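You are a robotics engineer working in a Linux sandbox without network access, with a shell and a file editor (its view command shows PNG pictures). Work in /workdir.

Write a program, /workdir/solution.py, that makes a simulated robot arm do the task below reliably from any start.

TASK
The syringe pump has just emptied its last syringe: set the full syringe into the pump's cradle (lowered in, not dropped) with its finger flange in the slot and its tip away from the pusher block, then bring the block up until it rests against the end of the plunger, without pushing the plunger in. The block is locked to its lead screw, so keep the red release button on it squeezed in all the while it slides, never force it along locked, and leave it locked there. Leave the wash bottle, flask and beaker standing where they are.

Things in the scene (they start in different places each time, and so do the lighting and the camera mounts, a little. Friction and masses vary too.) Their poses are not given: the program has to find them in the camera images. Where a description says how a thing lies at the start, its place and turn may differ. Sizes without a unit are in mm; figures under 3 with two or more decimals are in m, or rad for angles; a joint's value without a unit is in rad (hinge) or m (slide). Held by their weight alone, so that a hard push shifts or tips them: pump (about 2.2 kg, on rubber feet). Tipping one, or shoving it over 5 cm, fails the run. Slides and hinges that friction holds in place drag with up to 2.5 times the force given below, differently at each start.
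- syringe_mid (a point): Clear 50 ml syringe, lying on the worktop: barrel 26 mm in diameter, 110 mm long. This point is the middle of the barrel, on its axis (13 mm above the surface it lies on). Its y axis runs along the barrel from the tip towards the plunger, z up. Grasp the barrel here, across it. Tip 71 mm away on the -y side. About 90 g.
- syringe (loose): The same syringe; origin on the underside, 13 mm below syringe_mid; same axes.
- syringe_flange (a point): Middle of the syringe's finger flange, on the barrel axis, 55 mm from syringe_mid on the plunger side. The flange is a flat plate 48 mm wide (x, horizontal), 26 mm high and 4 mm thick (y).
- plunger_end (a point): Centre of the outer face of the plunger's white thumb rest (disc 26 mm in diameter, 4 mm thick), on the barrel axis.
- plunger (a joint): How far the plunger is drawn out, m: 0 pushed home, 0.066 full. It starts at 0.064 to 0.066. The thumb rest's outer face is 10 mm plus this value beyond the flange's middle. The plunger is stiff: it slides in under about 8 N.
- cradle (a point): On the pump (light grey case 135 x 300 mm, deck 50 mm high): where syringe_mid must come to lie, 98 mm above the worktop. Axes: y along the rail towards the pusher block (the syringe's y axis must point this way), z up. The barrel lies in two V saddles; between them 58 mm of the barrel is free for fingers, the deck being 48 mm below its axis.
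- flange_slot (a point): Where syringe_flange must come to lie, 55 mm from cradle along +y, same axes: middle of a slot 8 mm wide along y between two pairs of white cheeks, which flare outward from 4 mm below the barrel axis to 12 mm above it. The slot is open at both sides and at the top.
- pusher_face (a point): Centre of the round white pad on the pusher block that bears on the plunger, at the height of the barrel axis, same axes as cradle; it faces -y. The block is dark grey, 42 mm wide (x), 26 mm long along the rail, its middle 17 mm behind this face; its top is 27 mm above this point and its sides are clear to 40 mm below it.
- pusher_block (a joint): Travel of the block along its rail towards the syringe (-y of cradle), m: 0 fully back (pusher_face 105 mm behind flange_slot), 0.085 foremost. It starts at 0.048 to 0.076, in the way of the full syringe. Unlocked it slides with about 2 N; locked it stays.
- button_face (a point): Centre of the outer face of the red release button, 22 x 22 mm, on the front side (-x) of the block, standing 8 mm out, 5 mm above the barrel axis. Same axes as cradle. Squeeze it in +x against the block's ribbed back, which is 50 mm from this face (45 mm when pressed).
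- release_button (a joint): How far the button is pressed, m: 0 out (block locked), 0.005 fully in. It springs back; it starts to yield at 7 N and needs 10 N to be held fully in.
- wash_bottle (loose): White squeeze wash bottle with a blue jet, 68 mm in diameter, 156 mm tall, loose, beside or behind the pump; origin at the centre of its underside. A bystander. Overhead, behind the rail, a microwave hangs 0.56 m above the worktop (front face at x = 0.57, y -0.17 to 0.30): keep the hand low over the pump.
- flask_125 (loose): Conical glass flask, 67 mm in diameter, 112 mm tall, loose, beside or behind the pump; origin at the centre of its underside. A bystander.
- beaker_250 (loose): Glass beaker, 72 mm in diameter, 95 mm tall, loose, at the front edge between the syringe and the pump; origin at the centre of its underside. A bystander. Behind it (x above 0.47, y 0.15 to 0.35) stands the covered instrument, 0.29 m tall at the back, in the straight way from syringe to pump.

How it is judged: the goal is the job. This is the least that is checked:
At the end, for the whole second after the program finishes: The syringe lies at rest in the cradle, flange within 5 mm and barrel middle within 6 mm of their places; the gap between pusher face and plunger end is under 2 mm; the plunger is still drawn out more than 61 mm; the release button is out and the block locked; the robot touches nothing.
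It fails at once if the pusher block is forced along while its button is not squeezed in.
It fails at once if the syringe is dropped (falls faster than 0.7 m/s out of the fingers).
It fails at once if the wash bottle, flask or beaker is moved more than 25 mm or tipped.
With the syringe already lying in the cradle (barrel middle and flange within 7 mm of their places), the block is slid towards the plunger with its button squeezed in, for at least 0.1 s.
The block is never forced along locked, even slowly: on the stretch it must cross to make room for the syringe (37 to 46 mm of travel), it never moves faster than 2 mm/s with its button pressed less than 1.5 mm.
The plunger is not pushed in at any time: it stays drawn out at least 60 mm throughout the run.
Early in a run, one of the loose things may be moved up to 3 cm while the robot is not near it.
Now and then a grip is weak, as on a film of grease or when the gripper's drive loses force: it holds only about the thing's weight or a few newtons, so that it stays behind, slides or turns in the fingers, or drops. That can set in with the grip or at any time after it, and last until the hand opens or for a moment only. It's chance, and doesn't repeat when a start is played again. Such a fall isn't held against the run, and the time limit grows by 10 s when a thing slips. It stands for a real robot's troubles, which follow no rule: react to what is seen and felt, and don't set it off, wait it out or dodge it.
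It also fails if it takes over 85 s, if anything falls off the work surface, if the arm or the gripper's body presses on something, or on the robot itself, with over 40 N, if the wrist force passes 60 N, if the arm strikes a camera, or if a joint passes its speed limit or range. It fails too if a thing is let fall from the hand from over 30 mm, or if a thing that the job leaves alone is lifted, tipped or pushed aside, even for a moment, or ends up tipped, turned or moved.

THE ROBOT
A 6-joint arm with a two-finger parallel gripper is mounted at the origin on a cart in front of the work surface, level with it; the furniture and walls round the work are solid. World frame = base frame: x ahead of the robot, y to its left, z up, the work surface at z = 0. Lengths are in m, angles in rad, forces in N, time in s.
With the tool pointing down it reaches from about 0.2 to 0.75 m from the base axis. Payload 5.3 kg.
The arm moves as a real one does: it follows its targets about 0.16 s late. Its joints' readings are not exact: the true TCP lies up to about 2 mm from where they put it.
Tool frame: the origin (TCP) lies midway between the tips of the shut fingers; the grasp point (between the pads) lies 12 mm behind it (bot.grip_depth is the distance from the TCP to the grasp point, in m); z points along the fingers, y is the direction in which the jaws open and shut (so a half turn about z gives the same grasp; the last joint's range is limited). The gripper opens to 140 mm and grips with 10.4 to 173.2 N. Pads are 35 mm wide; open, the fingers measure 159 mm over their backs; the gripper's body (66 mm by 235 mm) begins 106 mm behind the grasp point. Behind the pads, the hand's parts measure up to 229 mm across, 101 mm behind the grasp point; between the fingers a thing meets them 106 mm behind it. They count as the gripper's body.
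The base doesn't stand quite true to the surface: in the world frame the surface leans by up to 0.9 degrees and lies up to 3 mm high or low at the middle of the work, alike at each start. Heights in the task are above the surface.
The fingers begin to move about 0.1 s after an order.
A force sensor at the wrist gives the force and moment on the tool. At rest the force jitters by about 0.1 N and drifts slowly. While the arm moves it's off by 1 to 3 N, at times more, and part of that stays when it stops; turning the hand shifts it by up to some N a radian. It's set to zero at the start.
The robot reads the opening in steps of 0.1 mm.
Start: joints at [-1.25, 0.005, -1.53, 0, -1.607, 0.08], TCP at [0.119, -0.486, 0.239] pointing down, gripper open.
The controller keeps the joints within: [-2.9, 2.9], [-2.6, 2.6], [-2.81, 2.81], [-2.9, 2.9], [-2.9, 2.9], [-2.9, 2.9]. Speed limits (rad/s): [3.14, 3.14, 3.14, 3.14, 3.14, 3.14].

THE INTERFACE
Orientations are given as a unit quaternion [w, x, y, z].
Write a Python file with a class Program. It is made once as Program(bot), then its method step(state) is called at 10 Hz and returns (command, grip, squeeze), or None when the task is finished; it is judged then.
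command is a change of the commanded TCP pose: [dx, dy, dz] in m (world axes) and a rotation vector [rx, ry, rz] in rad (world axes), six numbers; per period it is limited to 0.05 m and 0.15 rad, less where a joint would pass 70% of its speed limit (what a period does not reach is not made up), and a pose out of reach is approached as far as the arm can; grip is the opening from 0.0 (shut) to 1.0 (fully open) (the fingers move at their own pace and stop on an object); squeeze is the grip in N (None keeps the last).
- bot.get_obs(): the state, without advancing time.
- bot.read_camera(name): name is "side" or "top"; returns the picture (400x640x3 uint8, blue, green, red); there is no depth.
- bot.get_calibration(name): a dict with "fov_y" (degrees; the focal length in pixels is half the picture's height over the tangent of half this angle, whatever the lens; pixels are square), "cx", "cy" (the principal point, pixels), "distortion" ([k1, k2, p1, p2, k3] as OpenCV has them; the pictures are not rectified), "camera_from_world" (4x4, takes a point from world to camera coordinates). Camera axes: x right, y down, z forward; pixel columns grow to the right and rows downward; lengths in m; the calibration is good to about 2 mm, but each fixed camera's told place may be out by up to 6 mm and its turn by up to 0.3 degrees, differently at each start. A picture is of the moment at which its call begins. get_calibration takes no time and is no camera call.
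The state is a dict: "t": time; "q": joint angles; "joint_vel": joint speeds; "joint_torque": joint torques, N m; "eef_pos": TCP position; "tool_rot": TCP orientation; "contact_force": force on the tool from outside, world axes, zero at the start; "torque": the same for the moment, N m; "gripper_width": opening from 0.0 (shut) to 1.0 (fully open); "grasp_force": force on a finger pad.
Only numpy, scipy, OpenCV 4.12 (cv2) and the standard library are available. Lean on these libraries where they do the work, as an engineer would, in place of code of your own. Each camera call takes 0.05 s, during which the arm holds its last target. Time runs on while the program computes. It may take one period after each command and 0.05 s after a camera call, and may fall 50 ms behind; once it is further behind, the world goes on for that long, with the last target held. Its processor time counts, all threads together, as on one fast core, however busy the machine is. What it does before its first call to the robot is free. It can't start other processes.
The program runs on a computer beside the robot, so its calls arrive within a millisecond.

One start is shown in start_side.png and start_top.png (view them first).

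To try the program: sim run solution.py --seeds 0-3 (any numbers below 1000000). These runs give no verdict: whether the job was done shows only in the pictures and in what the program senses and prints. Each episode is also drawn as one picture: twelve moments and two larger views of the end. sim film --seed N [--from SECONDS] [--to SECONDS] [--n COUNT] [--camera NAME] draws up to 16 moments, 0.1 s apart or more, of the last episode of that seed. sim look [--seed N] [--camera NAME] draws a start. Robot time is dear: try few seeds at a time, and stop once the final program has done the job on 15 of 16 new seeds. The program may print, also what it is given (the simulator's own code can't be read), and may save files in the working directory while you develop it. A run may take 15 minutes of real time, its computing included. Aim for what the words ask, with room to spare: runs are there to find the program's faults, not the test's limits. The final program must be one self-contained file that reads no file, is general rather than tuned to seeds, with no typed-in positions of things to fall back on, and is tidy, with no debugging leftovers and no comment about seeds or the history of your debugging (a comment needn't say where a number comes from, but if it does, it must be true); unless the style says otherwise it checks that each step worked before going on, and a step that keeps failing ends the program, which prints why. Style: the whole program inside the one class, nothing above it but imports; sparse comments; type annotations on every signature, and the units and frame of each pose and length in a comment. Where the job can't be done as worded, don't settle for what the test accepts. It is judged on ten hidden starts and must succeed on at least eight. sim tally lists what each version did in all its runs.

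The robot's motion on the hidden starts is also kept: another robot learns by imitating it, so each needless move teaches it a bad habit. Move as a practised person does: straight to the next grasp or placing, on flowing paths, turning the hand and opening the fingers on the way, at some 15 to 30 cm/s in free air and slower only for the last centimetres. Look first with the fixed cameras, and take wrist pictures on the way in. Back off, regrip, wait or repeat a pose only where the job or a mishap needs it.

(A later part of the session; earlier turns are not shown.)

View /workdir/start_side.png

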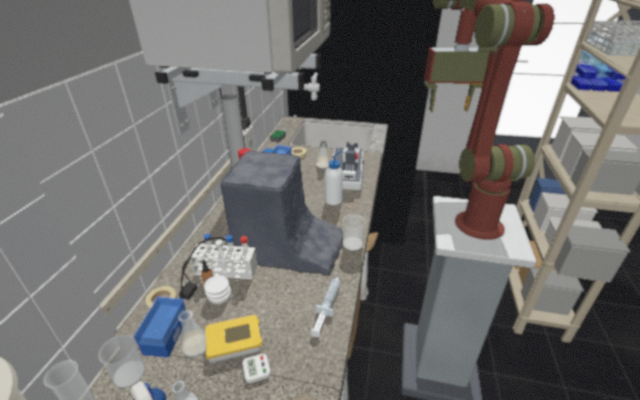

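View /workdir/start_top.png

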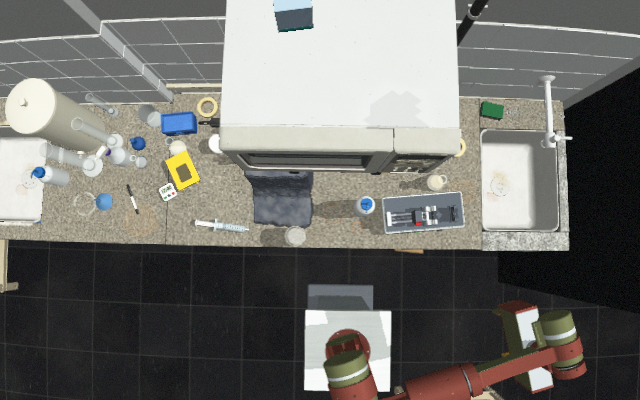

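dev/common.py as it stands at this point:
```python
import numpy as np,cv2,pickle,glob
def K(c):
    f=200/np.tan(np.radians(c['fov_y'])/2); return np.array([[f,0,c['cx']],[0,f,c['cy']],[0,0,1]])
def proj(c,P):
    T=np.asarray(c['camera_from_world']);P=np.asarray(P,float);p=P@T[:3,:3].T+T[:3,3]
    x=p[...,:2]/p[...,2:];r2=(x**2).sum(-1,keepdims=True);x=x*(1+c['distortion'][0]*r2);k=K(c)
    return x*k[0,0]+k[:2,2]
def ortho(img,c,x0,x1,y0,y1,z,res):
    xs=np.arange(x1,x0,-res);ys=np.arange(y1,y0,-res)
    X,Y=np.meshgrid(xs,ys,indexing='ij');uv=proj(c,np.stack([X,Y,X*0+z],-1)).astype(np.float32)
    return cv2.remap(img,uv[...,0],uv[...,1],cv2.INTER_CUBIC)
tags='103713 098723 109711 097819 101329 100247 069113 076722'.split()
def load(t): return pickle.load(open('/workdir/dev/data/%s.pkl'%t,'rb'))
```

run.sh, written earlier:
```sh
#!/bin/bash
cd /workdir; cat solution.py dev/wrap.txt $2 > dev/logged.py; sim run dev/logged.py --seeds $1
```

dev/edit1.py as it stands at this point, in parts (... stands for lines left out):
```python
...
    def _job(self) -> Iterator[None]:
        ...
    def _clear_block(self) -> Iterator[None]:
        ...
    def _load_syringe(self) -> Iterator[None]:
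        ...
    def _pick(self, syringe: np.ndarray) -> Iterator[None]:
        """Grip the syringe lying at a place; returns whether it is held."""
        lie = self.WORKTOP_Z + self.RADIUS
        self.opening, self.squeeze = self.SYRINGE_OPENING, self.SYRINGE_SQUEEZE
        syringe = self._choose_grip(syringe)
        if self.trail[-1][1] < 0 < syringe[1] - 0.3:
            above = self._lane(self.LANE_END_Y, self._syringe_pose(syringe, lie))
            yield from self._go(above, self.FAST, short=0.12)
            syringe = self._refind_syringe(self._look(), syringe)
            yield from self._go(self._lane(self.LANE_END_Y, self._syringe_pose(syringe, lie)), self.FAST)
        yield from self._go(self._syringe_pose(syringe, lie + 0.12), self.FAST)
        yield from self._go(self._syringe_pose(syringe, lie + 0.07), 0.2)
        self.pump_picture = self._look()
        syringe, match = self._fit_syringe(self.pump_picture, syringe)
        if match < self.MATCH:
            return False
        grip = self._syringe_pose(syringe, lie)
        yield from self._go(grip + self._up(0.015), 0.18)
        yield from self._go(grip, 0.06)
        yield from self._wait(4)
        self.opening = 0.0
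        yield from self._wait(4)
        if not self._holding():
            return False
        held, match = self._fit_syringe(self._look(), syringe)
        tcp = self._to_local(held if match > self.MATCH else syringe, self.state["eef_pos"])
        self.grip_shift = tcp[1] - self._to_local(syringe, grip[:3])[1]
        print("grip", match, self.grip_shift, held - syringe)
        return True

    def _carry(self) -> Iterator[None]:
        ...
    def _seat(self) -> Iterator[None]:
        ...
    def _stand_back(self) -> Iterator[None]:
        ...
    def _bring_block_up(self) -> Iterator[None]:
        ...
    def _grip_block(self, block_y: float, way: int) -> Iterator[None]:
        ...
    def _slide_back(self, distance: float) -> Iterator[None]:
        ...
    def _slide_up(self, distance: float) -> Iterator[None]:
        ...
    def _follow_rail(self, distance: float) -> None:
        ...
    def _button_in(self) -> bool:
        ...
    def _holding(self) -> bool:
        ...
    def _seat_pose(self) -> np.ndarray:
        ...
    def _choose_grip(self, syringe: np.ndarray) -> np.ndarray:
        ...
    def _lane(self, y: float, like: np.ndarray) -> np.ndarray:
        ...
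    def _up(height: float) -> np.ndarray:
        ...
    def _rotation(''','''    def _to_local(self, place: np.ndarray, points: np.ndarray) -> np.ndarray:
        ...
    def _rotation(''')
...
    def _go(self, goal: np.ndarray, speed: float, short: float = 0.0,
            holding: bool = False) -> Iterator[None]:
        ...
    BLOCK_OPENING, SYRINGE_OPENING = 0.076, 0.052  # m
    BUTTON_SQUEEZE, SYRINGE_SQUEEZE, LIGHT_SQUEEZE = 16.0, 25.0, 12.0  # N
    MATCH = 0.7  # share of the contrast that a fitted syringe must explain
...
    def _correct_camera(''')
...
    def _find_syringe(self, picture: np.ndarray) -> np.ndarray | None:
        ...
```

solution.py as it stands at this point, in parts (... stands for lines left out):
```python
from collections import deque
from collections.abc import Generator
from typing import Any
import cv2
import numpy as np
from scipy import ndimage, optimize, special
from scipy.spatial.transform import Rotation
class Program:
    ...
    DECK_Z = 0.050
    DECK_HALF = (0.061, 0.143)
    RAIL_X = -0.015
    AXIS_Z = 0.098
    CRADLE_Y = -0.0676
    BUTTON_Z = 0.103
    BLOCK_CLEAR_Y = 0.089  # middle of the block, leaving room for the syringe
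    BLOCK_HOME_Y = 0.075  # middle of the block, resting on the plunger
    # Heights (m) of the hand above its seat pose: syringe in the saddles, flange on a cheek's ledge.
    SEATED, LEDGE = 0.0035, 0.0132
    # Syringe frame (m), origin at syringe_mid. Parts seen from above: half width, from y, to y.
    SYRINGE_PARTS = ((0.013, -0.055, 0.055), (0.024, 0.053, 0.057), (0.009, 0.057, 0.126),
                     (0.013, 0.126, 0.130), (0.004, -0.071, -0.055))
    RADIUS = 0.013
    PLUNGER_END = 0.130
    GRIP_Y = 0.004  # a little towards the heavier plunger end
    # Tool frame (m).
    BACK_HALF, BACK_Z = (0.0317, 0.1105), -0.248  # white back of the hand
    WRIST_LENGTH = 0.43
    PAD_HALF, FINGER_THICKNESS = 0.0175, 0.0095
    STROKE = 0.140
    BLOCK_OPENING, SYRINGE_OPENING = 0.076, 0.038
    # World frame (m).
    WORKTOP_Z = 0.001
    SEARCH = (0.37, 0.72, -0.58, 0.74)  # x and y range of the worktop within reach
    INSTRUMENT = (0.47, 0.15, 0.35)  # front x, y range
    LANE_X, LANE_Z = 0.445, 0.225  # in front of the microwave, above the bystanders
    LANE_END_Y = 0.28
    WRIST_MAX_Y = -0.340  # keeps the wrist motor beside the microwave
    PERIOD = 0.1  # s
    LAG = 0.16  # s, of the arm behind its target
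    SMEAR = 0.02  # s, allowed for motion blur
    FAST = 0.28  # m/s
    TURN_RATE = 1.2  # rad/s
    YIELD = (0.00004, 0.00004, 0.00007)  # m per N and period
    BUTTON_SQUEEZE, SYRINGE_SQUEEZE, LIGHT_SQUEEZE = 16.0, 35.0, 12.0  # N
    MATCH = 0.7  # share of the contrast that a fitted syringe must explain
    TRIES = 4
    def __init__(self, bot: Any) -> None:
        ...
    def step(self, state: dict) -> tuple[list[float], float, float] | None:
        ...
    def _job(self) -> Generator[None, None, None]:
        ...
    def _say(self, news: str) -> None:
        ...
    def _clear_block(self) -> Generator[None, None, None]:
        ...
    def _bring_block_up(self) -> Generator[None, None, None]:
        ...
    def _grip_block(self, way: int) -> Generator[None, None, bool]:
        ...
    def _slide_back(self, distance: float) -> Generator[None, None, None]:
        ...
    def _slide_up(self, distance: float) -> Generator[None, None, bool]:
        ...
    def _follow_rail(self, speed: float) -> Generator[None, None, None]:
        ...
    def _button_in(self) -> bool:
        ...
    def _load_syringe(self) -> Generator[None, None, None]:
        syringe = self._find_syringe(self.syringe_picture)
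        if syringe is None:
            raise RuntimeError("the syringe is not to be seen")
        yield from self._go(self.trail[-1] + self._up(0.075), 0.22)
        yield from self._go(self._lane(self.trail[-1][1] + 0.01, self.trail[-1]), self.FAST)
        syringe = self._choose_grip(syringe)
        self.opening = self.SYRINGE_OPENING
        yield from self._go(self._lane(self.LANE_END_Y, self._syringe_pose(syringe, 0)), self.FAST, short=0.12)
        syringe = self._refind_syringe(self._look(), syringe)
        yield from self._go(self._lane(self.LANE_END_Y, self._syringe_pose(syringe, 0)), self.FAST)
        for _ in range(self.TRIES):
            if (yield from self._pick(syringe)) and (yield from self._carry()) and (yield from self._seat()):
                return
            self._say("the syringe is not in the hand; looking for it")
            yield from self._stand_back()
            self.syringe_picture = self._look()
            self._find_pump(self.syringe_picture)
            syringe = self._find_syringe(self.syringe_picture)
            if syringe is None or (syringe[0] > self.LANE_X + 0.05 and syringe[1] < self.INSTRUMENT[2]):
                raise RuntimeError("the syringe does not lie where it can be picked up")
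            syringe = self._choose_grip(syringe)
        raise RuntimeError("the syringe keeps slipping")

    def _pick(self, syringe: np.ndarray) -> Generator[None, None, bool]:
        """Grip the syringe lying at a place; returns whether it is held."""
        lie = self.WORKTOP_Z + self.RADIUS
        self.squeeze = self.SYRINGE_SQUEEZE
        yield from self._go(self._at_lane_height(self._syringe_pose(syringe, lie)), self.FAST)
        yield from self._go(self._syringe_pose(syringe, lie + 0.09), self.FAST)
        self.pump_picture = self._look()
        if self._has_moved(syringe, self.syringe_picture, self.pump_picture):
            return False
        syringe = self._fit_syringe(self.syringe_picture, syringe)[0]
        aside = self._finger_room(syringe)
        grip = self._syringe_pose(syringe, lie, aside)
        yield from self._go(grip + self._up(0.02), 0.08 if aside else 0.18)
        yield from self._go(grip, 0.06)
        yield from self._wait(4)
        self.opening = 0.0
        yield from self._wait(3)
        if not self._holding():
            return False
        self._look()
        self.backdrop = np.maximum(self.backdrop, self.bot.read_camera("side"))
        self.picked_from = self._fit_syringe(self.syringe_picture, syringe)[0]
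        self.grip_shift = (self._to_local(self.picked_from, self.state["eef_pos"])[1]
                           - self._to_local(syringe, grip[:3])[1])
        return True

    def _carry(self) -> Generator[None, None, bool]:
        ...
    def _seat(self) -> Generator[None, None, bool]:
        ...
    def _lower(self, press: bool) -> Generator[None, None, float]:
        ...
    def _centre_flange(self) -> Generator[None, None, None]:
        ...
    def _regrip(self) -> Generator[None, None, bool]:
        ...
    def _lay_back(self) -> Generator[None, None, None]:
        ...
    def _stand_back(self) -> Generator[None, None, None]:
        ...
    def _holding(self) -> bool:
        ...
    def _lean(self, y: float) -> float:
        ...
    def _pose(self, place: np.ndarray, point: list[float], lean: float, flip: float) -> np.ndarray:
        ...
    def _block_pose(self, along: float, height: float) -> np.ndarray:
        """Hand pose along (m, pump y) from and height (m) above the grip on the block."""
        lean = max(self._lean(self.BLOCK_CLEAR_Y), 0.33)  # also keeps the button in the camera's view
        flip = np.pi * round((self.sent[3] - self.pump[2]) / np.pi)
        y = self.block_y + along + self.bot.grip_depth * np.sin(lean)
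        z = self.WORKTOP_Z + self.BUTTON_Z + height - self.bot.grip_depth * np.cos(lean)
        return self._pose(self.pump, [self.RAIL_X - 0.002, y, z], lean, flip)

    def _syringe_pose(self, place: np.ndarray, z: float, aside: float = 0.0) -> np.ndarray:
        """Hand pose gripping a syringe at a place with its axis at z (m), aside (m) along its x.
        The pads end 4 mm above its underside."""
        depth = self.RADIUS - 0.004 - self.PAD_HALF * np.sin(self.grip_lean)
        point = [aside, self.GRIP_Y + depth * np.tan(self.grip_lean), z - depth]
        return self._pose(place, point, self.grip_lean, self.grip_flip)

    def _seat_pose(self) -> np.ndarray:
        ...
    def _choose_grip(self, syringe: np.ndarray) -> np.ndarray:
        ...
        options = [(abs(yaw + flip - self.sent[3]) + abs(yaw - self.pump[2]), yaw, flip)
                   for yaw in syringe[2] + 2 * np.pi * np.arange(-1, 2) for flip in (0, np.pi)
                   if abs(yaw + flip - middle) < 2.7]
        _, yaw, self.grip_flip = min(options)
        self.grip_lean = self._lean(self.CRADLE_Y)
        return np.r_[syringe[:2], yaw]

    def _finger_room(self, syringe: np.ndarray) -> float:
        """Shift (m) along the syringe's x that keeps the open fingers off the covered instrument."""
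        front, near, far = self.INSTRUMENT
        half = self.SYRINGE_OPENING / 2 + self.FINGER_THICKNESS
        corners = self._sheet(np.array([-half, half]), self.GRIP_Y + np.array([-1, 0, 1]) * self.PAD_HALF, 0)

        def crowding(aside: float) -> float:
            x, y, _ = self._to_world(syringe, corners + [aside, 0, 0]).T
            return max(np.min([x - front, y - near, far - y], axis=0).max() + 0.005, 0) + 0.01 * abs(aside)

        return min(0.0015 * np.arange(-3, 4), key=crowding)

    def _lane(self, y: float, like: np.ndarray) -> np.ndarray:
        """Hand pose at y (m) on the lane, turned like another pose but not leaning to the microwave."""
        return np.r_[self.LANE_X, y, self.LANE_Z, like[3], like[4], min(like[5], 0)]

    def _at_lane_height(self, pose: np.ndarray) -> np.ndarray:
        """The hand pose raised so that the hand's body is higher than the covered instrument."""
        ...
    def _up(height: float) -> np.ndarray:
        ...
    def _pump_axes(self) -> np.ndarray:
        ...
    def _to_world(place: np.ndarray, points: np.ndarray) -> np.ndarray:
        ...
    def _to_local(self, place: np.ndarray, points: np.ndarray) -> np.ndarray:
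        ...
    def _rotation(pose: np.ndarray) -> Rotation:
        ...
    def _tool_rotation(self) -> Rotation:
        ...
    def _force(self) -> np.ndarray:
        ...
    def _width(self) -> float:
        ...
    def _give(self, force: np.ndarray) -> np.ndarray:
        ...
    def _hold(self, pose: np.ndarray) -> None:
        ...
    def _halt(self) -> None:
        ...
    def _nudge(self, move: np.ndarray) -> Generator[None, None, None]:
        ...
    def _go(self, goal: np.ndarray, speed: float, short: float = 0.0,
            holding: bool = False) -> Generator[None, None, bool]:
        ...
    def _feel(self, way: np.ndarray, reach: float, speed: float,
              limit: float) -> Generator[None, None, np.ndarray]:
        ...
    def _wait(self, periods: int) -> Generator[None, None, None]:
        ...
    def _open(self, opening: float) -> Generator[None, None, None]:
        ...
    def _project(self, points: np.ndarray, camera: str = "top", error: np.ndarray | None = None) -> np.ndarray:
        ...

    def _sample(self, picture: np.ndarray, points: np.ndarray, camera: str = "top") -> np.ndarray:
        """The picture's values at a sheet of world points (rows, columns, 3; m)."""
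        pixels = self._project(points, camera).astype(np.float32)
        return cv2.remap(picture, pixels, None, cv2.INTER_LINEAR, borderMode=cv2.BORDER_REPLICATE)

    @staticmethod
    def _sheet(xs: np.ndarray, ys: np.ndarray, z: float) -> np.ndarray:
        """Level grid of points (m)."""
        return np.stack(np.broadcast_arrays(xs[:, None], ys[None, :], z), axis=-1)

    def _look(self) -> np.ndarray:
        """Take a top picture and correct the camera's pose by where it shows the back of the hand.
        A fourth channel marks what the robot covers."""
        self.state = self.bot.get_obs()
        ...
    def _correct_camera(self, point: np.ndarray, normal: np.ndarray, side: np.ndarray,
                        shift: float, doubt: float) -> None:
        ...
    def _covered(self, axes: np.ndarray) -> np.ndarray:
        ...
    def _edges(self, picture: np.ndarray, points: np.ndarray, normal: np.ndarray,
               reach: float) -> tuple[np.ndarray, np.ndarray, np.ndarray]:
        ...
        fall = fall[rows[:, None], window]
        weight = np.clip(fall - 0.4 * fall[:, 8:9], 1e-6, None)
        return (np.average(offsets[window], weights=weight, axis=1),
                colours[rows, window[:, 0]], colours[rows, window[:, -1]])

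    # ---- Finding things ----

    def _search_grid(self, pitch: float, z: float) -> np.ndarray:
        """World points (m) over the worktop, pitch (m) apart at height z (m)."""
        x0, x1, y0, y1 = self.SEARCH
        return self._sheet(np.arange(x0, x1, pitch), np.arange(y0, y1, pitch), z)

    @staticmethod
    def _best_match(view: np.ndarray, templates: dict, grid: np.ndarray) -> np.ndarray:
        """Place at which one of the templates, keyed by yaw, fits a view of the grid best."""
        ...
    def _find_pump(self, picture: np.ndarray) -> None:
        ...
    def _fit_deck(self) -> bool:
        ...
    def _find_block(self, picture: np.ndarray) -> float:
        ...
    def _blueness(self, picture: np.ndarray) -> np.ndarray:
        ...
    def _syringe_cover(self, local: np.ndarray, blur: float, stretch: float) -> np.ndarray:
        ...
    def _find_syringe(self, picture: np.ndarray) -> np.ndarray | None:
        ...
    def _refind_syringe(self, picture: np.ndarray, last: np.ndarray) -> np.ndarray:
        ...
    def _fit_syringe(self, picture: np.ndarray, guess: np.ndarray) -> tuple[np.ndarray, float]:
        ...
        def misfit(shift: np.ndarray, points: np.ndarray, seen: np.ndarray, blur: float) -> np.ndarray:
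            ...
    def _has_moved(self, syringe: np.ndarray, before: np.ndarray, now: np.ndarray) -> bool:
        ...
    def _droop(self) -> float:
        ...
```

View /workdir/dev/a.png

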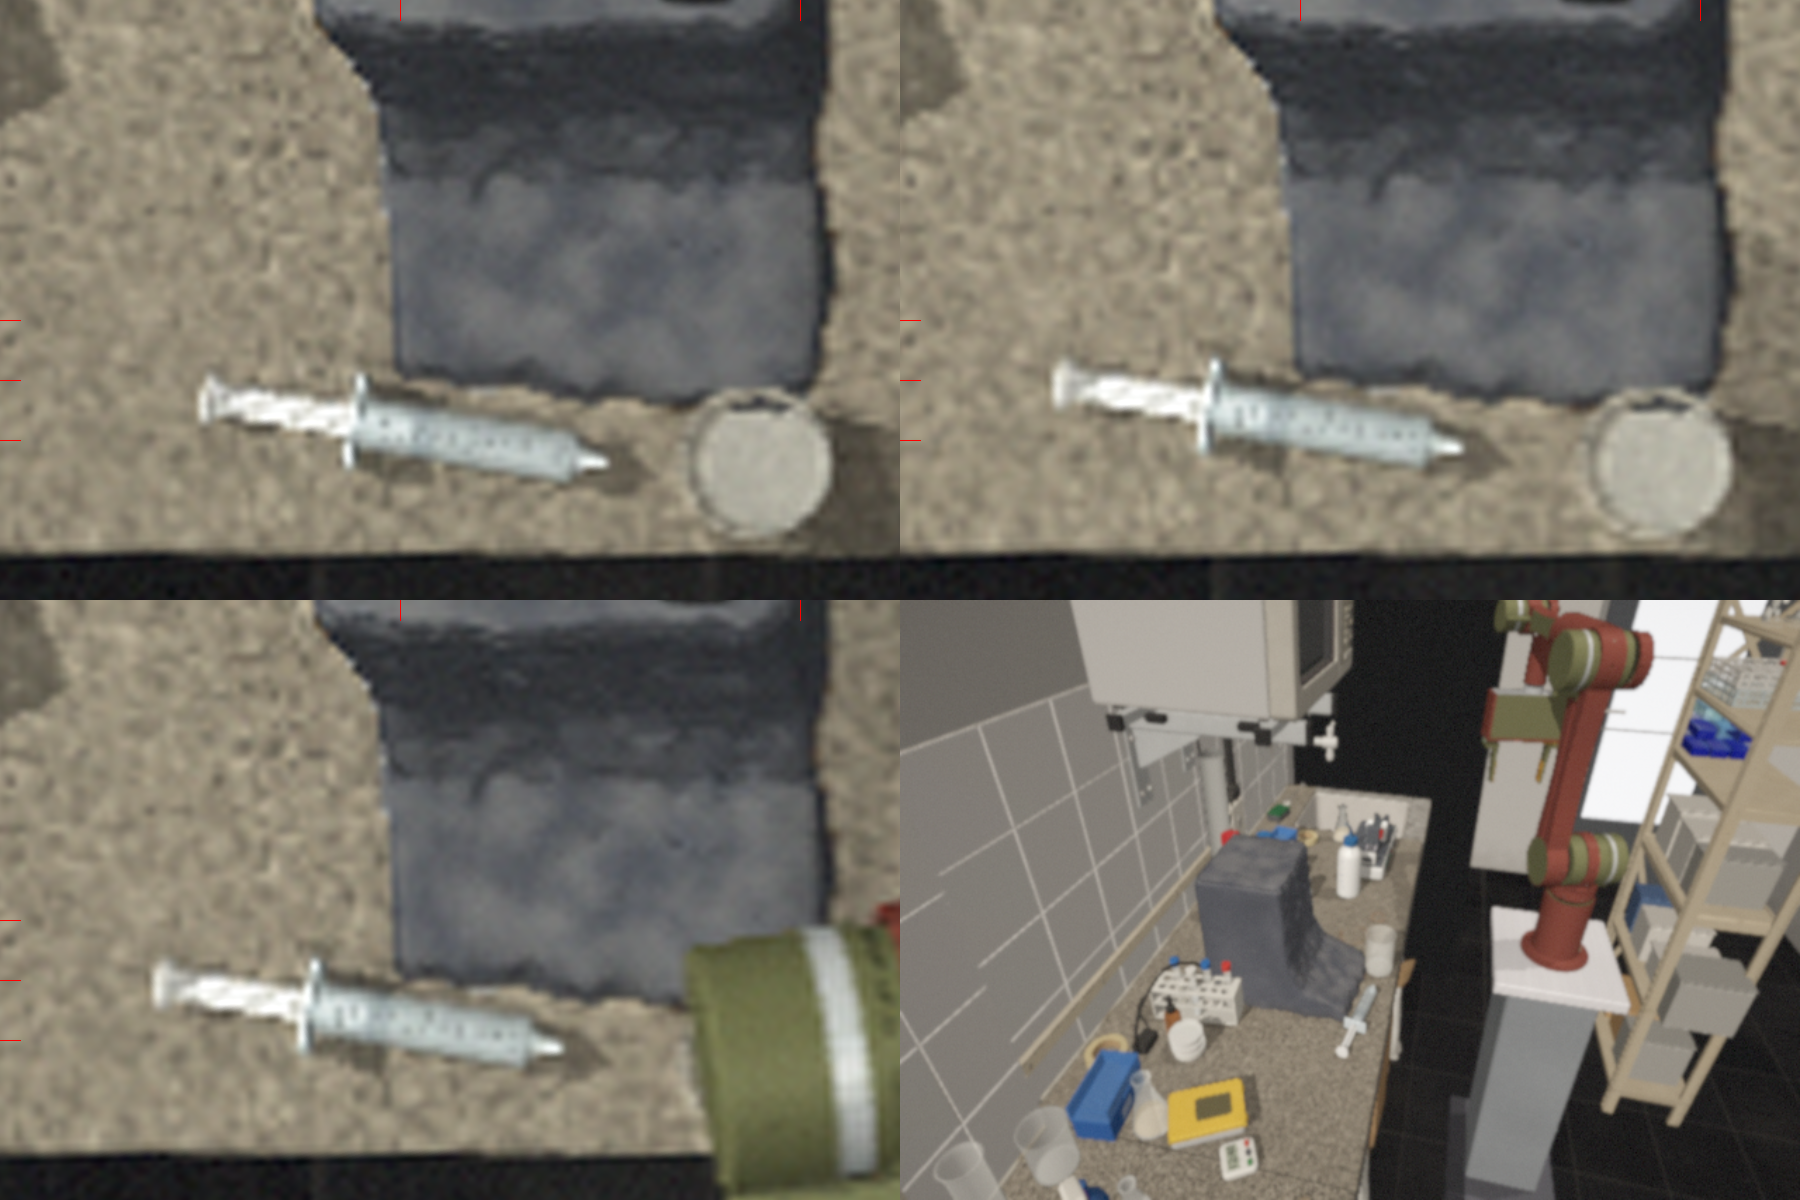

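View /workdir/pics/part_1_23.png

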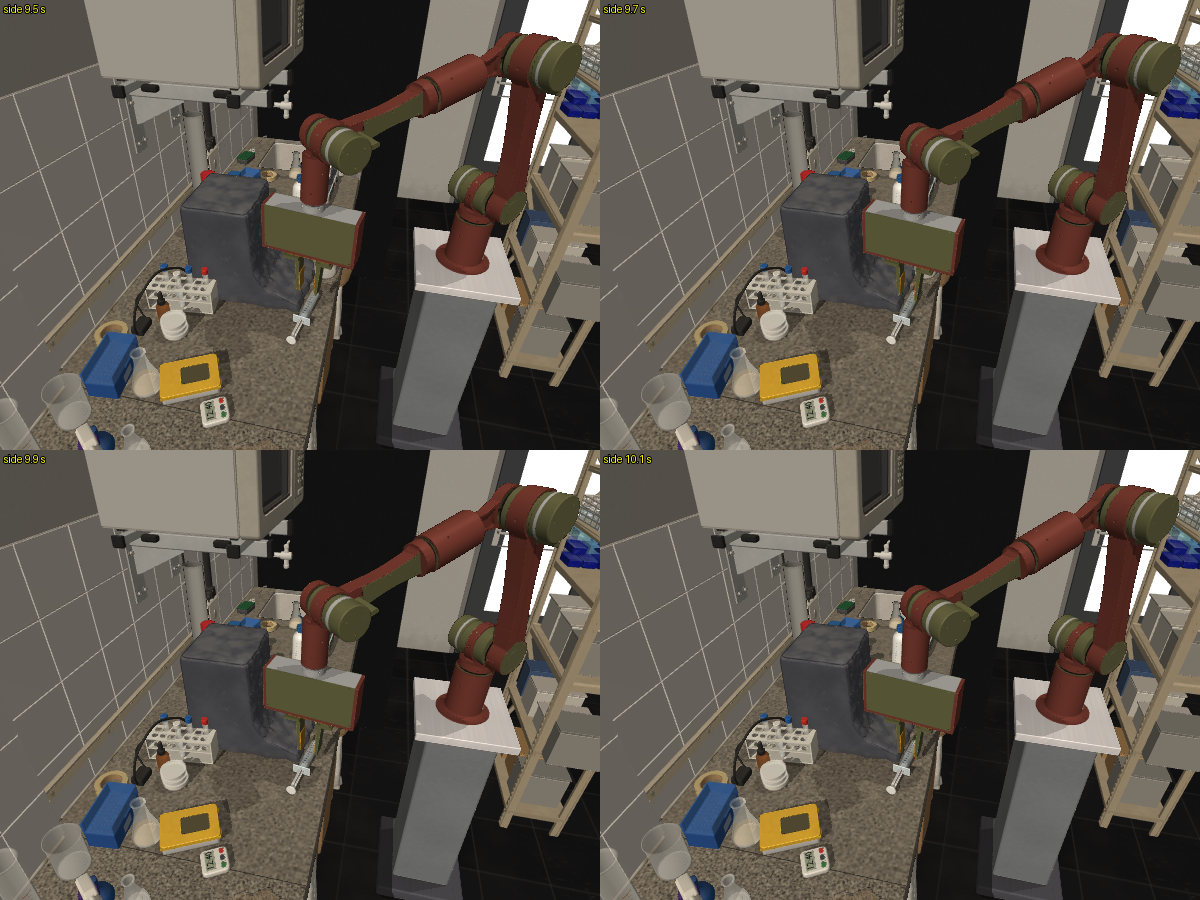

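```bash
cd /workdir/dev; cat batch.py; ls looks | wc -l; ls looks | head; cat b.txt | head -80
```

```text
from common import *
import sys,os;sys.path.insert(0,'..')
from solution import Program
from kin import fk,R
from scipy.optimize import least_squares
np.set_printoptions(precision=1,suppress=True,linewidth=220,floatmode='fixed',sign=' ')
class Bot:
    grip_depth=.0115
    def get_obs(s):return s.st
    def read_camera(s,n):return s.im
sets=[]
log,pics,cal=pickle.load(open('ex1.pkl','rb'));sets.append(('ex1',cal['top'],[(a,b) for a,b,c in pics]))
for f in sorted(glob.glob('logs/*.pkl')):
    D=pickle.load(open(f,'rb'));sets.append((f,D['cal']['top'],[(st,im) for n,st,im,e in D['pics'] if n=='top']))
rows=[]
for k,(name,c,pp) in enumerate(sets):
    b=Bot();p=Program(b);p.calibration=c
    def rec(point,normal,side,shift):
        tiny=1e-5;pixel=p._project(point);bm=p._project(point+tiny*np.array([normal,side]))-pixel
        J=lambda d:np.linalg.solve(bm.T,np.transpose(d))[0]
        slope=J([p._project(point,e)-pixel for e in tiny*np.eye(6)]);W=J(p._project(point+tiny*np.eye(3))-pixel)
        st=b.st;M=R.from_quat(st['tool_rot'],scalar_first=True).as_matrix()
        def c_(q):a,F=fk(q);return a-.236*F[:,2]
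        v=(c_(st['q']+st['joint_vel']*1e-3)-c_(st['q']))*1e3
        rows.append((k,st['t'],st['eef_pos'],normal,shift,slope,np.r_[W@M,W@v]))
    p._correct_camera=rec
    for b.st,b.im in pp:p._look()
n=len(sets);A=np.zeros((len(rows),6*n+4));y=np.array([r[4] for r in rows])
for i,r in enumerate(rows):A[i,6*r[0]:6*r[0]+6]=r[5];A[i,-4:]=r[6]
pr=np.r_[np.tile([.002]*3+[.003]*3,n),.003,.003,.01,.05]
f=least_squares(lambda x:np.r_[(A@x-y)/.0005,x/pr],np.zeros(A.shape[1]),loss='soft_l1',f_scale=2);x=f.x
sd=np.sqrt(np.diag(np.linalg.inv(f.jac.T@f.jac)))
print('tool offset mm, time ms',x[-4:]*1e3,'+-',sd[-4:]*1e3);res=y-A@x;print('mad',np.median(abs(res))*1e3)
for k in range(n):
    print(sets[k][0],x[6*k:6*k+6]*1e3,np.array([res[i]*1e3 for i,r in enumerate(rows) if r[0]==k]))
if len(sys.argv)>1:
  for i,r in enumerate(rows):print(r[0],'%.1f'%r[1],r[2]*1e3,r[3],'%.1f res %.1f v %.2f'%(r[4]*1e3,res[i]*1e3,r[6][3]))
72
21.png
22.png
23.png
24.png
25.png
26.png
27.png
28.png
29.png
30.png
tool offset mm, time ms [ 0.1  0.1 -6.2 -0.7] +- [ 0.1  0.1  0.3  0.4]
mad 0.2460550626387386
ex1 [-1.0  0.8  2.5 -1.5  0.2  7.1] [ 0.1  0.1  0.2  0.2 -0.1 -0.2  0.1 -0.6  0.1 -0.5 -0.8  0.7  0.8 -0.1 -0.0  0.2 -0.6  0.4 -0.5  0.1 -0.6 -0.4 -0.5 -0.3 -0.1]
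logs/056219.pkl [ 0.2  0.4  2.3  1.5  0.3  2.1] [-0.2  0.0  0.0  0.0  0.2 -0.1]
logs/058230.pkl [-0.2  2.3 -3.8 -1.7 -3.3  1.0] [ 0.6 -0.1 -0.1 -0.1 -0.6 -0.1 -0.1  0.0 -1.2 -0.1 -0.1 -0.2  0.4  0.3 -0.1  0.3  0.1  0.6  0.2]
logs/064069.pkl [-1.7  0.8 -4.9 -0.6  3.2  4.2] [ 0.1 -0.2  0.3 -0.4 -0.8 -0.4  0.4  0.2 -0.4  0.2 -0.7  0.2]
logs/069113.pkl [ 0.0  1.1 -3.4  0.5 -0.1 -0.1] [-0.1 -0.0 -0.1 -0.3  0.1  0.0  0.0 -0.3 -0.6  0.1 -0.0 -0.3 -0.0 -0.6  0.0 -0.1  0.0]
logs/071868.pkl [ 1.3 -1.9  0.5 -3.5 -3.1 -2.6] [ 0.1 -0.0  0.0 -0.3  0.1 -0.1 -0.5  0.1 -0.1 -0.1  0.0  0.0  0.7  0.1 -0.3  0.4]
logs/076722.pkl [ 2.1 -0.1 -3.8 -0.7  1.3  2.3] [-0.4 -0.3 -0.2  0.1 -0.2 -0.3  0.7 -0.3 -0.9 -0.5  0.1 -0.1 -0.2  0.1 -1.0 -0.2  0.2  0.5]
logs/083263.pkl [ 1.4 -0.1  0.2 -2.3 -4.5  1.5] [-0.1 -0.2 -0.2 -0.2 -0.1 -0.2  0.0 -0.0 -0.7 -0.5  0.1 -0.0 -0.1  0.0  0.8  0.1  0.0  0.0 -0.2 -0.1 -0.9  0.0  0.3 -0.2 -0.3 -0.2 -0.5]
logs/083906.pkl [-2.3 -0.3 -2.7  3.3  3.4  5.7] [-0.1 -1.0  0.5  1.6  0.5  0.3 -0.4 -0.0  2.1  0.4 -0.1 -0.3  0.1  1.5  0.0  0.3 -0.2  0.3  0.7 -0.1]
logs/087483.pkl [-0.7  0.9  2.2  0.2  0.6  0.3] [-0.0  0.2  0.2  0.2  0.6 -0.3  0.1 -0.3  0.0  0.2 -0.3  0.0  0.0  0.6  0.1 -0.8  0.0 -0.6 -0.2]
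logs/088860.pkl [-0.3 -2.5 -3.9 -3.8  0.7  1.4] [-0.1 -0.3  0.0 -0.5 -0.2 -0.1 -0.7  0.3  0.3 -0.7  0.1  0.3  0.1  0.0  0.6  0.1  0.8 -0.1]
logs/092594.pkl [-2.1 -1.4 -5.9  0.3  0.7  5.4] [-0.1 -1.1  0.3  2.1 -0.0  1.3  0.7 -0.1 -0.7 -0.3  1.2  1.0 -0.3]
logs/093146.pkl [-2.3 -1.8  3.0 -1.5  4.0  2.5] [-0.3 -0.9  0.4  3.8  1.0  0.4  0.1  0.2  2.9  0.6 -0.3 -0.2  0.0  2.2  0.7  1.3 -0.1  0.1]
logs/093916.pkl [-0.2 -5.7  0.9 -2.3  0.0 -0.9] [-0.2 -1.0  0.5  4.2  0.6 -0.5 18.5  1.0  0.1 -0.1 -0.2  1.8  0.5 -0.4  1.3]
logs/097819.pkl [-0.8  2.6 -2.5  1.3 -1.0  0.2] [ 0.1  0.4  0.1 -0.0 -0.8 -0.3 -0.5 -0.3  0.1  0.2 -0.3  0.2 -0.8  0.4  0.2 -0.0]
logs/098723.pkl [-0.4 -2.7 -1.0 -4.2  4.1  3.5] [-0.0 -0.4  0.1 -0.0  0.0 -0.8 -0.3 -0.0  0.3  0.1  0.0 -0.2 -0.7  0.4]
logs/100247.pkl [-1.1  0.6  1.9 -1.2  0.3  6.6] [-0.2  0.1 -0.1 -0.9  0.0  0.7  0.5  1.0 -0.5  0.3  0.1 -0.3  0.1 -0.4  0.0  0.4  0.6]
logs/101329.pkl [-1.3 -0.2  3.2 -1.5  4.9  7.5] [-0.1 -0.4 -0.1 -0.2  0.5  0.7  0.2 -0.9 -0.1  0.5 -0.0 -0.2  0.0 -0.6  0.3]
logs/103713.pkl [ 0.2  0.7  2.7 -1.8 -3.4  0.8] [ 0.2  0.3  0.2 -0.1 -0.1  0.4 -0.4 -0.6  0.1  0.3 -0.4  0.3  0.1  0.2 -0.2 -0.0]
logs/109562.pkl [-3.0 -2.4 -2.0 -4.9  2.1  3.9] [-0.3 -0.7 -0.0 -1.5 -0.5  0.1  0.6 11.3 -0.3  1.0 -0.3 -0.3 -0.3 -0.5 -0.5]
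logs/109711.pkl [ 1.1 -1.0  0.5 -0.6 -3.2 -0.9] [-0.0 -0.4  0.2  0.4  0.4  0.5 -0.1  0.3  0.7  0.2 -0.2 -0.2 -0.1 -0.0 -1.3 -0.3 -0.5]
0 0.0 [ 119.2 -485.3  238.0] [ 0.2 -1.0 -0.0] -1.8 res 0.1 v -0.00
0 0.0 [ 119.2 -485.3  238.0] [-1.0 -0.2 -0.0] 2.1 res 0.1 v -0.00
0 2.7 [ 420.6 -480.7   13.6] [ 0.0 -1.0  0.0] -0.5 res 0.2 v -0.00
0 2.7 [ 420.6 -480.7   13.6] [-1.0 -0.0 -0.0] 2.8 res 0.2 v 0.00
0 8.0 [ 580.3 -480.7   13.8] [-1.0  0.0 -0.0] 2.7 res -0.1 v 0.00
0 13.3 [ 469.8 -220.7  220.4] [-0.0 -1.0  0.0] -0.8 res -0.2 v -0.00
0 13.3 [ 469.8 -220.7  220.4] [-1.0  0.0  0.0] 1.9 res 0.1 v 0.00
0 14.5 [ 470.1 -220.6  161.2] [ 0.2 -1.0  0.0] -1.6 res -0.6 v -0.00
0 14.5 [ 470.1 -220.6  161.2] [-1.0 -0.2 -0.0] 1.8 res 0.1 v -0.00
0 15.8 [ 470.2 -330.3  160.5] [ 0.2 -1.0  0.0] -1.6 res -0.5 v 0.00
0 15.8 [ 470.2 -330.3  160.5] [-1.0 -0.2 -0.0] 1.2 res -0.8 v 0.00
0 19.5 [ 420.3   89.6   13.2] [ 0.0 -1.0  0.0] 0.3 res 0.7 v -0.00
0 19.5 [ 420.3   89.6   13.2] [-1.0 -0.0 -0.0] 2.0 res 0.8 v 0.00
0 25.9 [ 420.0  550.4   13.7] [-0.0 -1.0 -0.0] -0.1 res -0.1 v 0.00
0 25.9 [ 420.0  550.4   13.7] [-1.0  0.0 -0.0] -0.0 res -0.0 v 0.00
0 31.4 [ 560.5  439.8   13.6] [ 0.0 -1.0 -0.0] 0.4 res 0.2 v 0.00
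0 31.4 [ 560.5  439.8   13.6] [-1.0 -0.0 -0.0] -0.2 res -0.6 v 0.00
0 36.2 [ 490.3  449.5  100.7] [-0.0 -1.0  0.0] 0.4 res 0.4 v -0.00
0 36.2 [ 490.3  449.5  100.7] [-1.0  0.0  0.0] -0.3 res -0.5 v 0.00
0 38.1 [ 489.9  449.9  100.6] [ 0.9 -0.4 -0.0] 0.1 res 0.1 v -0.00
0 38.1 [ 489.9  449.9  100.6] [-0.4 -0.9 -0.0] -0.6 res -0.6 v -0.00
0 39.9 [ 490.1  450.1   61.6] [ 0.8  0.6  0.0] -0.4 res -0.4 v -0.00
0 39.9 [ 490.1  450.1   61.6] [ 0.6 -0.8 -0.0] -0.6 res -0.5 v 0.00
0 41.6 [ 489.9  449.9  198.5] [ 0.0  1.0 -0.0] -0.1 res -0.3 v 0.00
0 41.6 [ 489.9  449.9  198.5] [ 1.0 -0.0 -0.0] -0.0 res -0.1 v -0.00
1 0.0 [ 119.2 -485.3  238.0] [ 0.2 -1.0 -0.0] 2.4 res -0.2 v -0.00
1 0.0 [ 119.2 -485.3  238.0] [-1.0 -0.2 -0.0] 3.0 res 0.0 v 0.00
1 0.9 [ 269.9 -420.3  211.4] [ 0.1 -1.0 -0.1] 3.7 res 0.0 v -0.07
1 0.9 [ 269.9 -420.3  211.4] [-1.0 -0.1 -0.0] 2.4 res 0.0 v -0.27
1 7.4 [ 444.4   71.3  225.0] [-0.1 -1.0 -0.1] 3.1 res 0.2 v -0.30
1 7.4 [ 444.4   71.3  225.0] [-1.0  0.1  0.0] -0.5 res -0.1 v 0.06
2 0.0 [ 119.2 -485.3  238.0] [ 0.2 -1.0 -0.0] 7.2 res 0.6 v -0.00
2 0.0 [ 119.2 -485.3  238.0] [-1.0 -0.2 -0.0] -2.0 res -0.1 v -0.00
2 1.1 [ 254.3 -345.5  211.9] [ 0.2 -1.0 -0.2] 7.7 res -0.1 v -0.13
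2 1.1 [ 254.3 -345.5  211.9] [-1.0 -0.2 -0.0] -2.5 res -0.1 v -0.23
2 2.1 [ 429.8 -154.6  161.4] [ 0.0 -0.8 -0.6] 10.3 res -0.6 v -0.11
2 2.1 [ 429.8 -154.6  161.4] [-1.0 -0.1 -0.0] -4.2 res -0.1 v -0.11
2 5.5 [441.2 -75.9  94.2] [ 0.0 -0.8 -0.6] 10.0 res -0.1 v 0.00
2 5.5 [441.2 -75.9  94.2] [-1.0 -0.0  0.0] -4.1 res 0.0 v -0.00
2 6.8 [ 446.0   76.2  226.1] [ 0.2 -0.9 -0.4] 5.3 res -1.2 v -0.41
2 6.8 [ 446.0   76.2  226.1] [-1.0 -0.2 -0.1] -2.4 res -0.1 v -0.08
2 8.3 [ 493.2  442.0  176.5] [ 0.4 -0.9 -0.2] 2.6 res -0.1 v 0.02
2 8.3 [ 493.2  442.0  176.5] [-0.9 -0.4 -0.0] -2.2 res -0.2 v 0.00
2 9.9 [ 492.7  441.1    9.6] [ 0.4 -0.9 -0.2] 3.5 res 0.4 v 0.00
2 9.9 [ 492.7  441.1    9.6] [-0.9 -0.4 -0.0] -1.4 res 0.3 v -0.00
2 13.1 [ 446.9 -124.1  222.6] [-1.0 -0.1 -0.0] -3.7 res -0.1 v 0.02
2 17.4 [444.1 -93.6 158.7] [ 0.0 -0.8 -0.5] 9.5 res 0.3 v -0.12
2 17.4 [444.1 -93.6 158.7] [-1.0 -0.0 -0.0] -4.0 res 0.1 v 0.01
2 21.3 [440.3 -94.0  94.5] [ 0.0 -0.8 -0.6] 10.9 res 0.6 v 0.00
2 21.3 [440.3 -94.0  94.5] [-1.0 -0.0  0.0] -4.0 res 0.2 v 0.00
3 0.0 [ 119.2 -485.3  238.0] [ 0.2 -1.0 -0.0] 3.3 res 0.1 v -0.00
3 0.0 [ 119.2 -485.3  238.0] [-1.0 -0.2 -0.0] 3.7 res -0.2 v -0.00
3 0.8 [ 241.6 -418.3  216.4] [ 0.2 -1.0 -0.1] 3.5 res 0.3 v -0.09
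3 0.8 [ 241.6 -418.3  216.4] [-1.0 -0.2 -0.0] 3.4 res -0.4 v -0.27
3 6.8 [ 443.9   73.7  224.5] [ 1.0 -0.2 -0.0] -5.1 res -0.8 v -0.08
3 6.8 [ 443.9   73.7  224.5] [-0.2 -1.0 -0.1] 2.3 res -0.4 v -0.30
3 8.4 [ 480.7  455.0  172.9] [ 0.8  0.6  0.0] -5.0 res 0.4 v -0.03
```

```bash
cd /workdir/dev; cat l1.py; ls looks | tr '\n' ' '; ls data
```

```text
from p1 import *
d=load(tags[0]);ref=d['top'][0];c=d['top_cal']
sift=cv2.SIFT_create(contrastThreshold=.01);m=np.zeros((400,640),np.uint8);m[100:250,:200]=255;m[95:255,470:580]=255;m[175:250,200:470]=255
k0,d0=sift.detectAndCompute(ref,m);o=[]
for s in range(21,57):
    im=cv2.imread('looks/%d.png'%s);k,dd=sift.detectAndCompute(im,None)
    mm=[a for a,b in cv2.BFMatcher().knnMatch(d0,dd,2) if a.distance<.8*b.distance]
    H,inl=cv2.estimateAffinePartial2D(np.float32([k[a.trainIdx].pt for a in mm]),np.float32([k0[a.queryIdx].pt for a in mm]),ransacReprojThreshold=1.5)
    w=cv2.warpAffine(im,H,(640,400),flags=cv2.INTER_CUBIC);cv2.imwrite('looks/w%d.png'%s,w)
    print(s,inl.sum(),find_pump(w,c)[0].round(3));o.append(ortho(w,c,.35,.72,-.55,.7,0,.0025))
cv2.imwrite('a.png',np.vstack([np.hstack(o[i:i+4]) for i in range(0,36,4)]))
21.png 22.png 23.png 24.png 25.png 26.png 27.png 28.png 29.png 30.png 31.png 32.png 33.png 34.png 35.png 36.png 37.png 38.png 39.png 40.png 41.png 42.png 43.png 44.png 45.png 46.png 47.png 48.png 49.png 50.png 51.png 52.png 53.png 54.png 55.png 56.png w21.png w22.png w23.png w24.png w25.png w26.png w27.png w28.png w29.png w30.png w31.png w32.png w33.png w34.png w35.png w36.png w37.png w38.png w39.png w40.png w41.png w42.png w43.png w44.png w45.png w46.png w47.png w48.png w49.png w50.png w51.png w52.png w53.png w54.png w55.png w56.png 069113.pkl
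076722.pkl
097819.pkl
098723.pkl
100247.pkl
101329.pkl
103713.pkl
109711.pkl
```

```bash
cd /workdir/dev; cat > n1.py <<'E'
from common import *
import sys;sys.path.insert(0,'..')
from solution import Program
np.set_printoptions(precision=3,suppress=True,linewidth=200)
c=load(tags[0])['top_cal']
p=Program(None);p.calibration={'top':c}
rows=[]
ims=[(s,cv2.imread('looks/w%d.png'%s),c) for s in range(21,57)]+[(i,load(t)['top'][0],load(t)['top_cal']) for i,t in enumerate(tags)]
for s,im,c in ims:
    p.calibration={'top':c}
    pic=np.dstack([im.astype(np.float32),np.zeros((400,640),np.float32)])
    y=p._find_syringe(pic)
    if y is None: print(s,None);continue
    def pts(hx,hy):
        return p._to_world(y,p._sheet(np.linspace(-hx,hx,25),np.linspace(-hy,hy,9)+.004,0)).reshape(-1,3)
    f=pts(.0285,.0175);b=pts(.1175,.033)
    d=lambda P,x0:np.hypot(np.maximum(x0-P[:,0],0),np.maximum(P[:,1]-.35,0)).min()
    over=b[b[:,1]<.355]
    rows.append((d(f,.47),s,y,d(b,.595),over[:,0].max() if len(over) else 0))
for r in sorted(rows,key=lambda r:r[0]):print('%d'%r[1],r[2],'finger %.0f body-tall %.0f  body x over %.3f'%(r[0]*1e3,r[3]*1e3,r[4]))
E
python3 n1.py
```

```text
23 [ 0.442  0.321 -0.161] finger 0 body-tall 31  body x over 0.564
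45 [0.441 0.355 0.132] finger 0 body-tall 34  body x over 0.561
44 [0.444 0.364 0.149] finger 5 body-tall 31  body x over 0.564
46 [0.432 0.355 0.117] finger 8 body-tall 43  body x over 0.552
28 [ 0.433  0.366 -0.132] finger 11 body-tall 46  body x over 0.550
53 [ 0.419  0.333 -0.024] finger 22 body-tall 58  body x over 0.537
38 [ 0.438  0.396 -0.539] finger 25 body-tall 41  body x over 0.549
29 [ 0.448  0.405 -0.66 ] finger 28 body-tall 33  body x over 0.554
2 [0.442 0.391 0.039] finger 29 body-tall 38  body x over 0.000
48 [ 0.45   0.404 -0.451] finger 30 body-tall 37  body x over 0.554
32 [ 0.457  0.406 -0.414] finger 32 body-tall 31  body x over 0.563
31 [ 0.447  0.41  -0.893] finger 34 body-tall 46  body x over 0.549
3 [ 0.474  0.417 -1.114] finger 36 body-tall 36  body x over 0.559
26 [ 0.46   0.417 -0.849] finger 37 body-tall 30  body x over 0.566
7 [ 0.441  0.415 -0.579] finger 40 body-tall 47  body x over 0.541
52 [ 0.43   0.408 -0.19 ] finger 42 body-tall 56  body x over 0.000
5 [ 0.469  0.425 -0.687] finger 47 body-tall 28  body x over 0.562
54 [0.521 0.422 0.387] finger 49 body-tall 66  body x over 0.432
30 [ 0.49   0.43  -0.682] finger 52 body-tall 15  body x over 0.579
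40 [0.454 0.416 0.109] finger 54 body-tall 54  body x over 0.000
50 [ 0.433  0.426 -0.397] finger 55 body-tall 61  body x over 0.530
27 [0.475 0.426 0.404] finger 55 body-tall 88  body x over 0.379
47 [ 0.447  0.434 -0.548] finger 58 body-tall 53  body x over 0.536
33 [ 0.441  0.433 -0.506] finger 58 body-tall 58  body x over 0.529
39 [ 0.485  0.429 -0.04 ] finger 64 body-tall 45  body x over 0.000
36 [ 0.485  0.446 -1.08 ] finger 64 body-tall 24  body x over 0.559
37 [ 0.478  0.449 -0.843] finger 69 body-tall 34  body x over 0.547
0 [0.517 0.45  0.391] finger 77 body-tall 93  body x over 0.000
35 [0.543 0.454 0.531] finger 78 body-tall 87  body x over 0.000
41 [ 0.511  0.445 -0.109] finger 79 body-tall 54  body x over 0.000
4 [ 0.502  0.454 -0.388] finger 81 body-tall 33  body x over 0.000
56 [ 0.448  0.459 -0.646] finger 82 body-tall 66  body x over 0.000
34 [0.536 0.458 0.439] finger 84 body-tall 94  body x over 0.000
25 [ 0.467  0.467 -0.883] finger 86 body-tall 54  body x over 0.000
22 [ 0.473  0.456 -0.216] finger 87 body-tall 54  body x over 0.000
51 [ 0.495  0.47  -0.561] finger 94 body-tall 37  body x over 0.000
49 [ 0.45   0.474 -0.983] finger 94 body-tall 68  body x over 0.000
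21 [ 0.452  0.474 -0.234] finger 105 body-tall 77  body x over 0.000
1 [ 0.479  0.491 -1.164] finger 109 body-tall 59  body x over 0.000
55 [ 0.478  0.484 -0.388] finger 110 body-tall 65  body x over 0.000
24 [ 0.437  0.485 -0.414] finger 112 body-tall 87  body x over 0.000
6 [ 0.458  0.492 -0.812] finger 112 body-tall 80  body x over 0.000
43 [ 0.435  0.492 -0.45 ] finger 118 body-tall 93  body x over 0.000
42 [ 0.465  0.495 -0.317] finger 123 body-tall 85  body x over 0.000
```

```bash
cd /workdir; cp solution.py dev/sol_v10.py; cat > dev/edit6.py <<'E'
s=open('/workdir/solution.py').read()
def rep(a,b):
    global s
    assert s.count(a)==1,a
    s=s.replace(a,b)
rep("""    GRIP_Y = 0.004  # a little towards the heavier plunger end
""","""    GRIP_Y = 0.004  # a little towards the heavier plunger end
    FLANGE_GRIP_Y = 0.064
""")
rep("BLOCK_OPENING, SYRINGE_OPENING = 0.076, 0.038","BLOCK_OPENING, SYRINGE_OPENING, FLANGE_OPENING = 0.076, 0.040, 0.060")
rep("""            if (yield from self._pick(syringe)) and (yield from self._carry()) and (yield from self._seat()):
                return
""","""            if self._finger_room(syringe, self.GRIP_Y, self.SYRINGE_OPENING) < 0.009:
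                self._say("the syringe lies too close to the instrument for a finger; drawing it clear")
                syringe = yield from self._draw_clear(syringe)
            picked = syringe is not None and (yield from self._pick(syringe))
            if picked and (yield from self._carry()) and (yield from self._seat()):
                return
""")
rep('''    def _pick(self, syringe''','''    def _draw_clear(self, syringe: np.ndarray) -> Generator[None, None, np.ndarray | None]:
        """Slide the syringe by its flange along its axis, away from the covered instrument;
        returns its new place if it is seen there."""
        if self._finger_room(syringe, self.FLANGE_GRIP_Y, self.FLANGE_OPENING) < 0.003:
            raise RuntimeError("there is no room for the fingers beside the syringe")
        distance = next(d for d in np.arange(0.01, 0.5, 0.005)
                        if self._finger_room(syringe, self.GRIP_Y + d, self.SYRINGE_OPENING) > 0.018)
        clear = np.r_[self._to_world(syringe, np.array([0, distance, 0]))[:2], syringe[2]]
        grip, end = (self._pose(place, [0, self.FLANGE_GRIP_Y, self.WORKTOP_Z + 0.005], 0, self.grip_flip)
                     for place in (syringe, clear))
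        self.opening, self.squeeze = self.FLANGE_OPENING, self.LIGHT_SQUEEZE
        yield from self._go(self._at_lane_height(grip), self.FAST)
        yield from self._go(grip + self._up(0.09), self.FAST)
        yield from self._go(grip + self._up(0.025), 0.18)
        yield from self._go(grip, 0.06)
        yield from self._wait(4)
        self.opening = 0.044
        yield from self._wait(3)
        yield from self._go(end + self._up(0.002), 0.08)
        yield from self._wait(4)
        self.opening = self.FLANGE_OPENING
        yield from self._wait(2)
        yield from self._go(end + self._up(0.10), 0.2)
        yield from self._wait(3)
        self.opening = self.SYRINGE_OPENING
        self.syringe_picture = self._look()
        place, match = self._fit_syringe(self.syringe_picture, clear)
        print("clear", clear, place, match)
        return place if match > self.MATCH and np.linalg.norm((place - clear)[:2]) < 0.007 else None

    def _pick(self, syringe''')
rep("""        yield from self._go(self._at_lane_height(self._syringe_pose(syringe, lie)), self.FAST)
""","""        if self.trail[-1][2] > 0.15:
            yield from self._go(self._at_lane_height(self._syringe_pose(syringe, lie)), self.FAST)
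""")
rep("""        aside = self._finger_room(syringe)
        grip = self._syringe_pose(syringe, lie, aside)
        yield from self._go(grip + self._up(0.02), 0.08 if aside else 0.18)
""","""        grip = self._syringe_pose(syringe, lie)
        yield from self._go(grip + self._up(0.02), 0.18)
""")
rep('''z: float, aside: float = 0.0) -> np.ndarray:
        """Hand pose gripping a syringe at a place with its axis at z (m), aside (m) along its x.
''','''z: float) -> np.ndarray:
        """Hand pose gripping a syringe at a place with its axis at z (m).
''')
rep("point = [aside, ","point = [0, ")
a=s.index("    def _finger_room");b=s.index("    def _lane(")
s=s[:a]+'''    def _finger_room(self, syringe: np.ndarray, y: float, opening: float) -> float:
        """Room (m) between the covered instrument and fingers opened to opening (m) at syringe y (m)."""
        front, near, far = self.INSTRUMENT
        half = opening / 2 + self.FINGER_THICKNESS
        backs = self._sheet(np.array([-half, half]), y + np.linspace(-1, 1, 8) * self.PAD_HALF, 0)
        xs, ys, _ = self._to_world(syringe, backs).T
        return float(np.max([front - xs, near - ys, ys - far], axis=0).min())

'''+s[b:]
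open('/workdir/solution.py','w').write(s)
E
python3 dev/edit6.py; dev/run.sh 23,45
```

```text
seed 23: ran (40.88 s, 0.12 s of it while the program computed)
  peaks (forces smoothed over 0.04 s; joint_speed as a share of its limit): {'wrist_N': 23.73, 'joint_speed': 0.27}
  printed:
    tag 056219
    8.2 s: the syringe lies too close to the instrument for a finger; drawing it clear.
    clear [ 0.45415614  0.38953627 -0.16162165] [ 0.45521861  0.38699377 -0.16840903] 0.9021159770188757
    15.1 s: the syringe is not in the hand; looking for it.
    droop [60. 60. 60. 60. 56. 51. 47. 44. 39. 33. 23. 14.  9.  6.  4.  5.  6.  8.
     10. 13.]
    droop [31. 22. 20. 17. 14. 12. 11. 10.  8.  7.  7.  6.  5.  4.  4.  4.  3.  3.
      3.  3.]
    seat 0.012524250736514461 [-0.68312484 -0.21021156  4.20474835]
    26.3 s: the flange may not be in its slot; feeling for it.
    walls [-0.01525122 -0.05568058  0.10643865] [-0.01508229 -0.06768623  0.10685092]
    seat 0.0033744837071652684 [-2.77912434 -1.87770858  6.20089677]
    home True 0.07875000000000001
    39.6 s: the syringe is loaded and the block is locked against the plunger.
seed 45: ran (25.1 s)
  peaks (forces smoothed over 0.04 s; joint_speed as a share of its limit): {'wrist_N': 11.12, 'joint_speed': 0.25}
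  printed:
    tag 086849
    droop [37. 37. 40. 42. 41. 38. 36. 34. 33. 32. 31. 31. 32. 33. 34. 36. 38. 42.
     45. 43.]
    droop [34. 27. 31. 31. 28. 25. 21. 19. 18. 17. 16. 14. 13. 12. 11. 11. 11. 11.
     11. 11.]
    seat 0.0009702129592367992 [-3.86779651 -1.03423048  6.14534359]
    home True 0.07550000000000001
    23.8 s: the syringe is loaded and the block is locked against the plunger.
seed 23 drawn, picture: /workdir/pics/film_47_23.png
seed 45 drawn, picture: /workdir/pics/film_47_45.png
2 run
```

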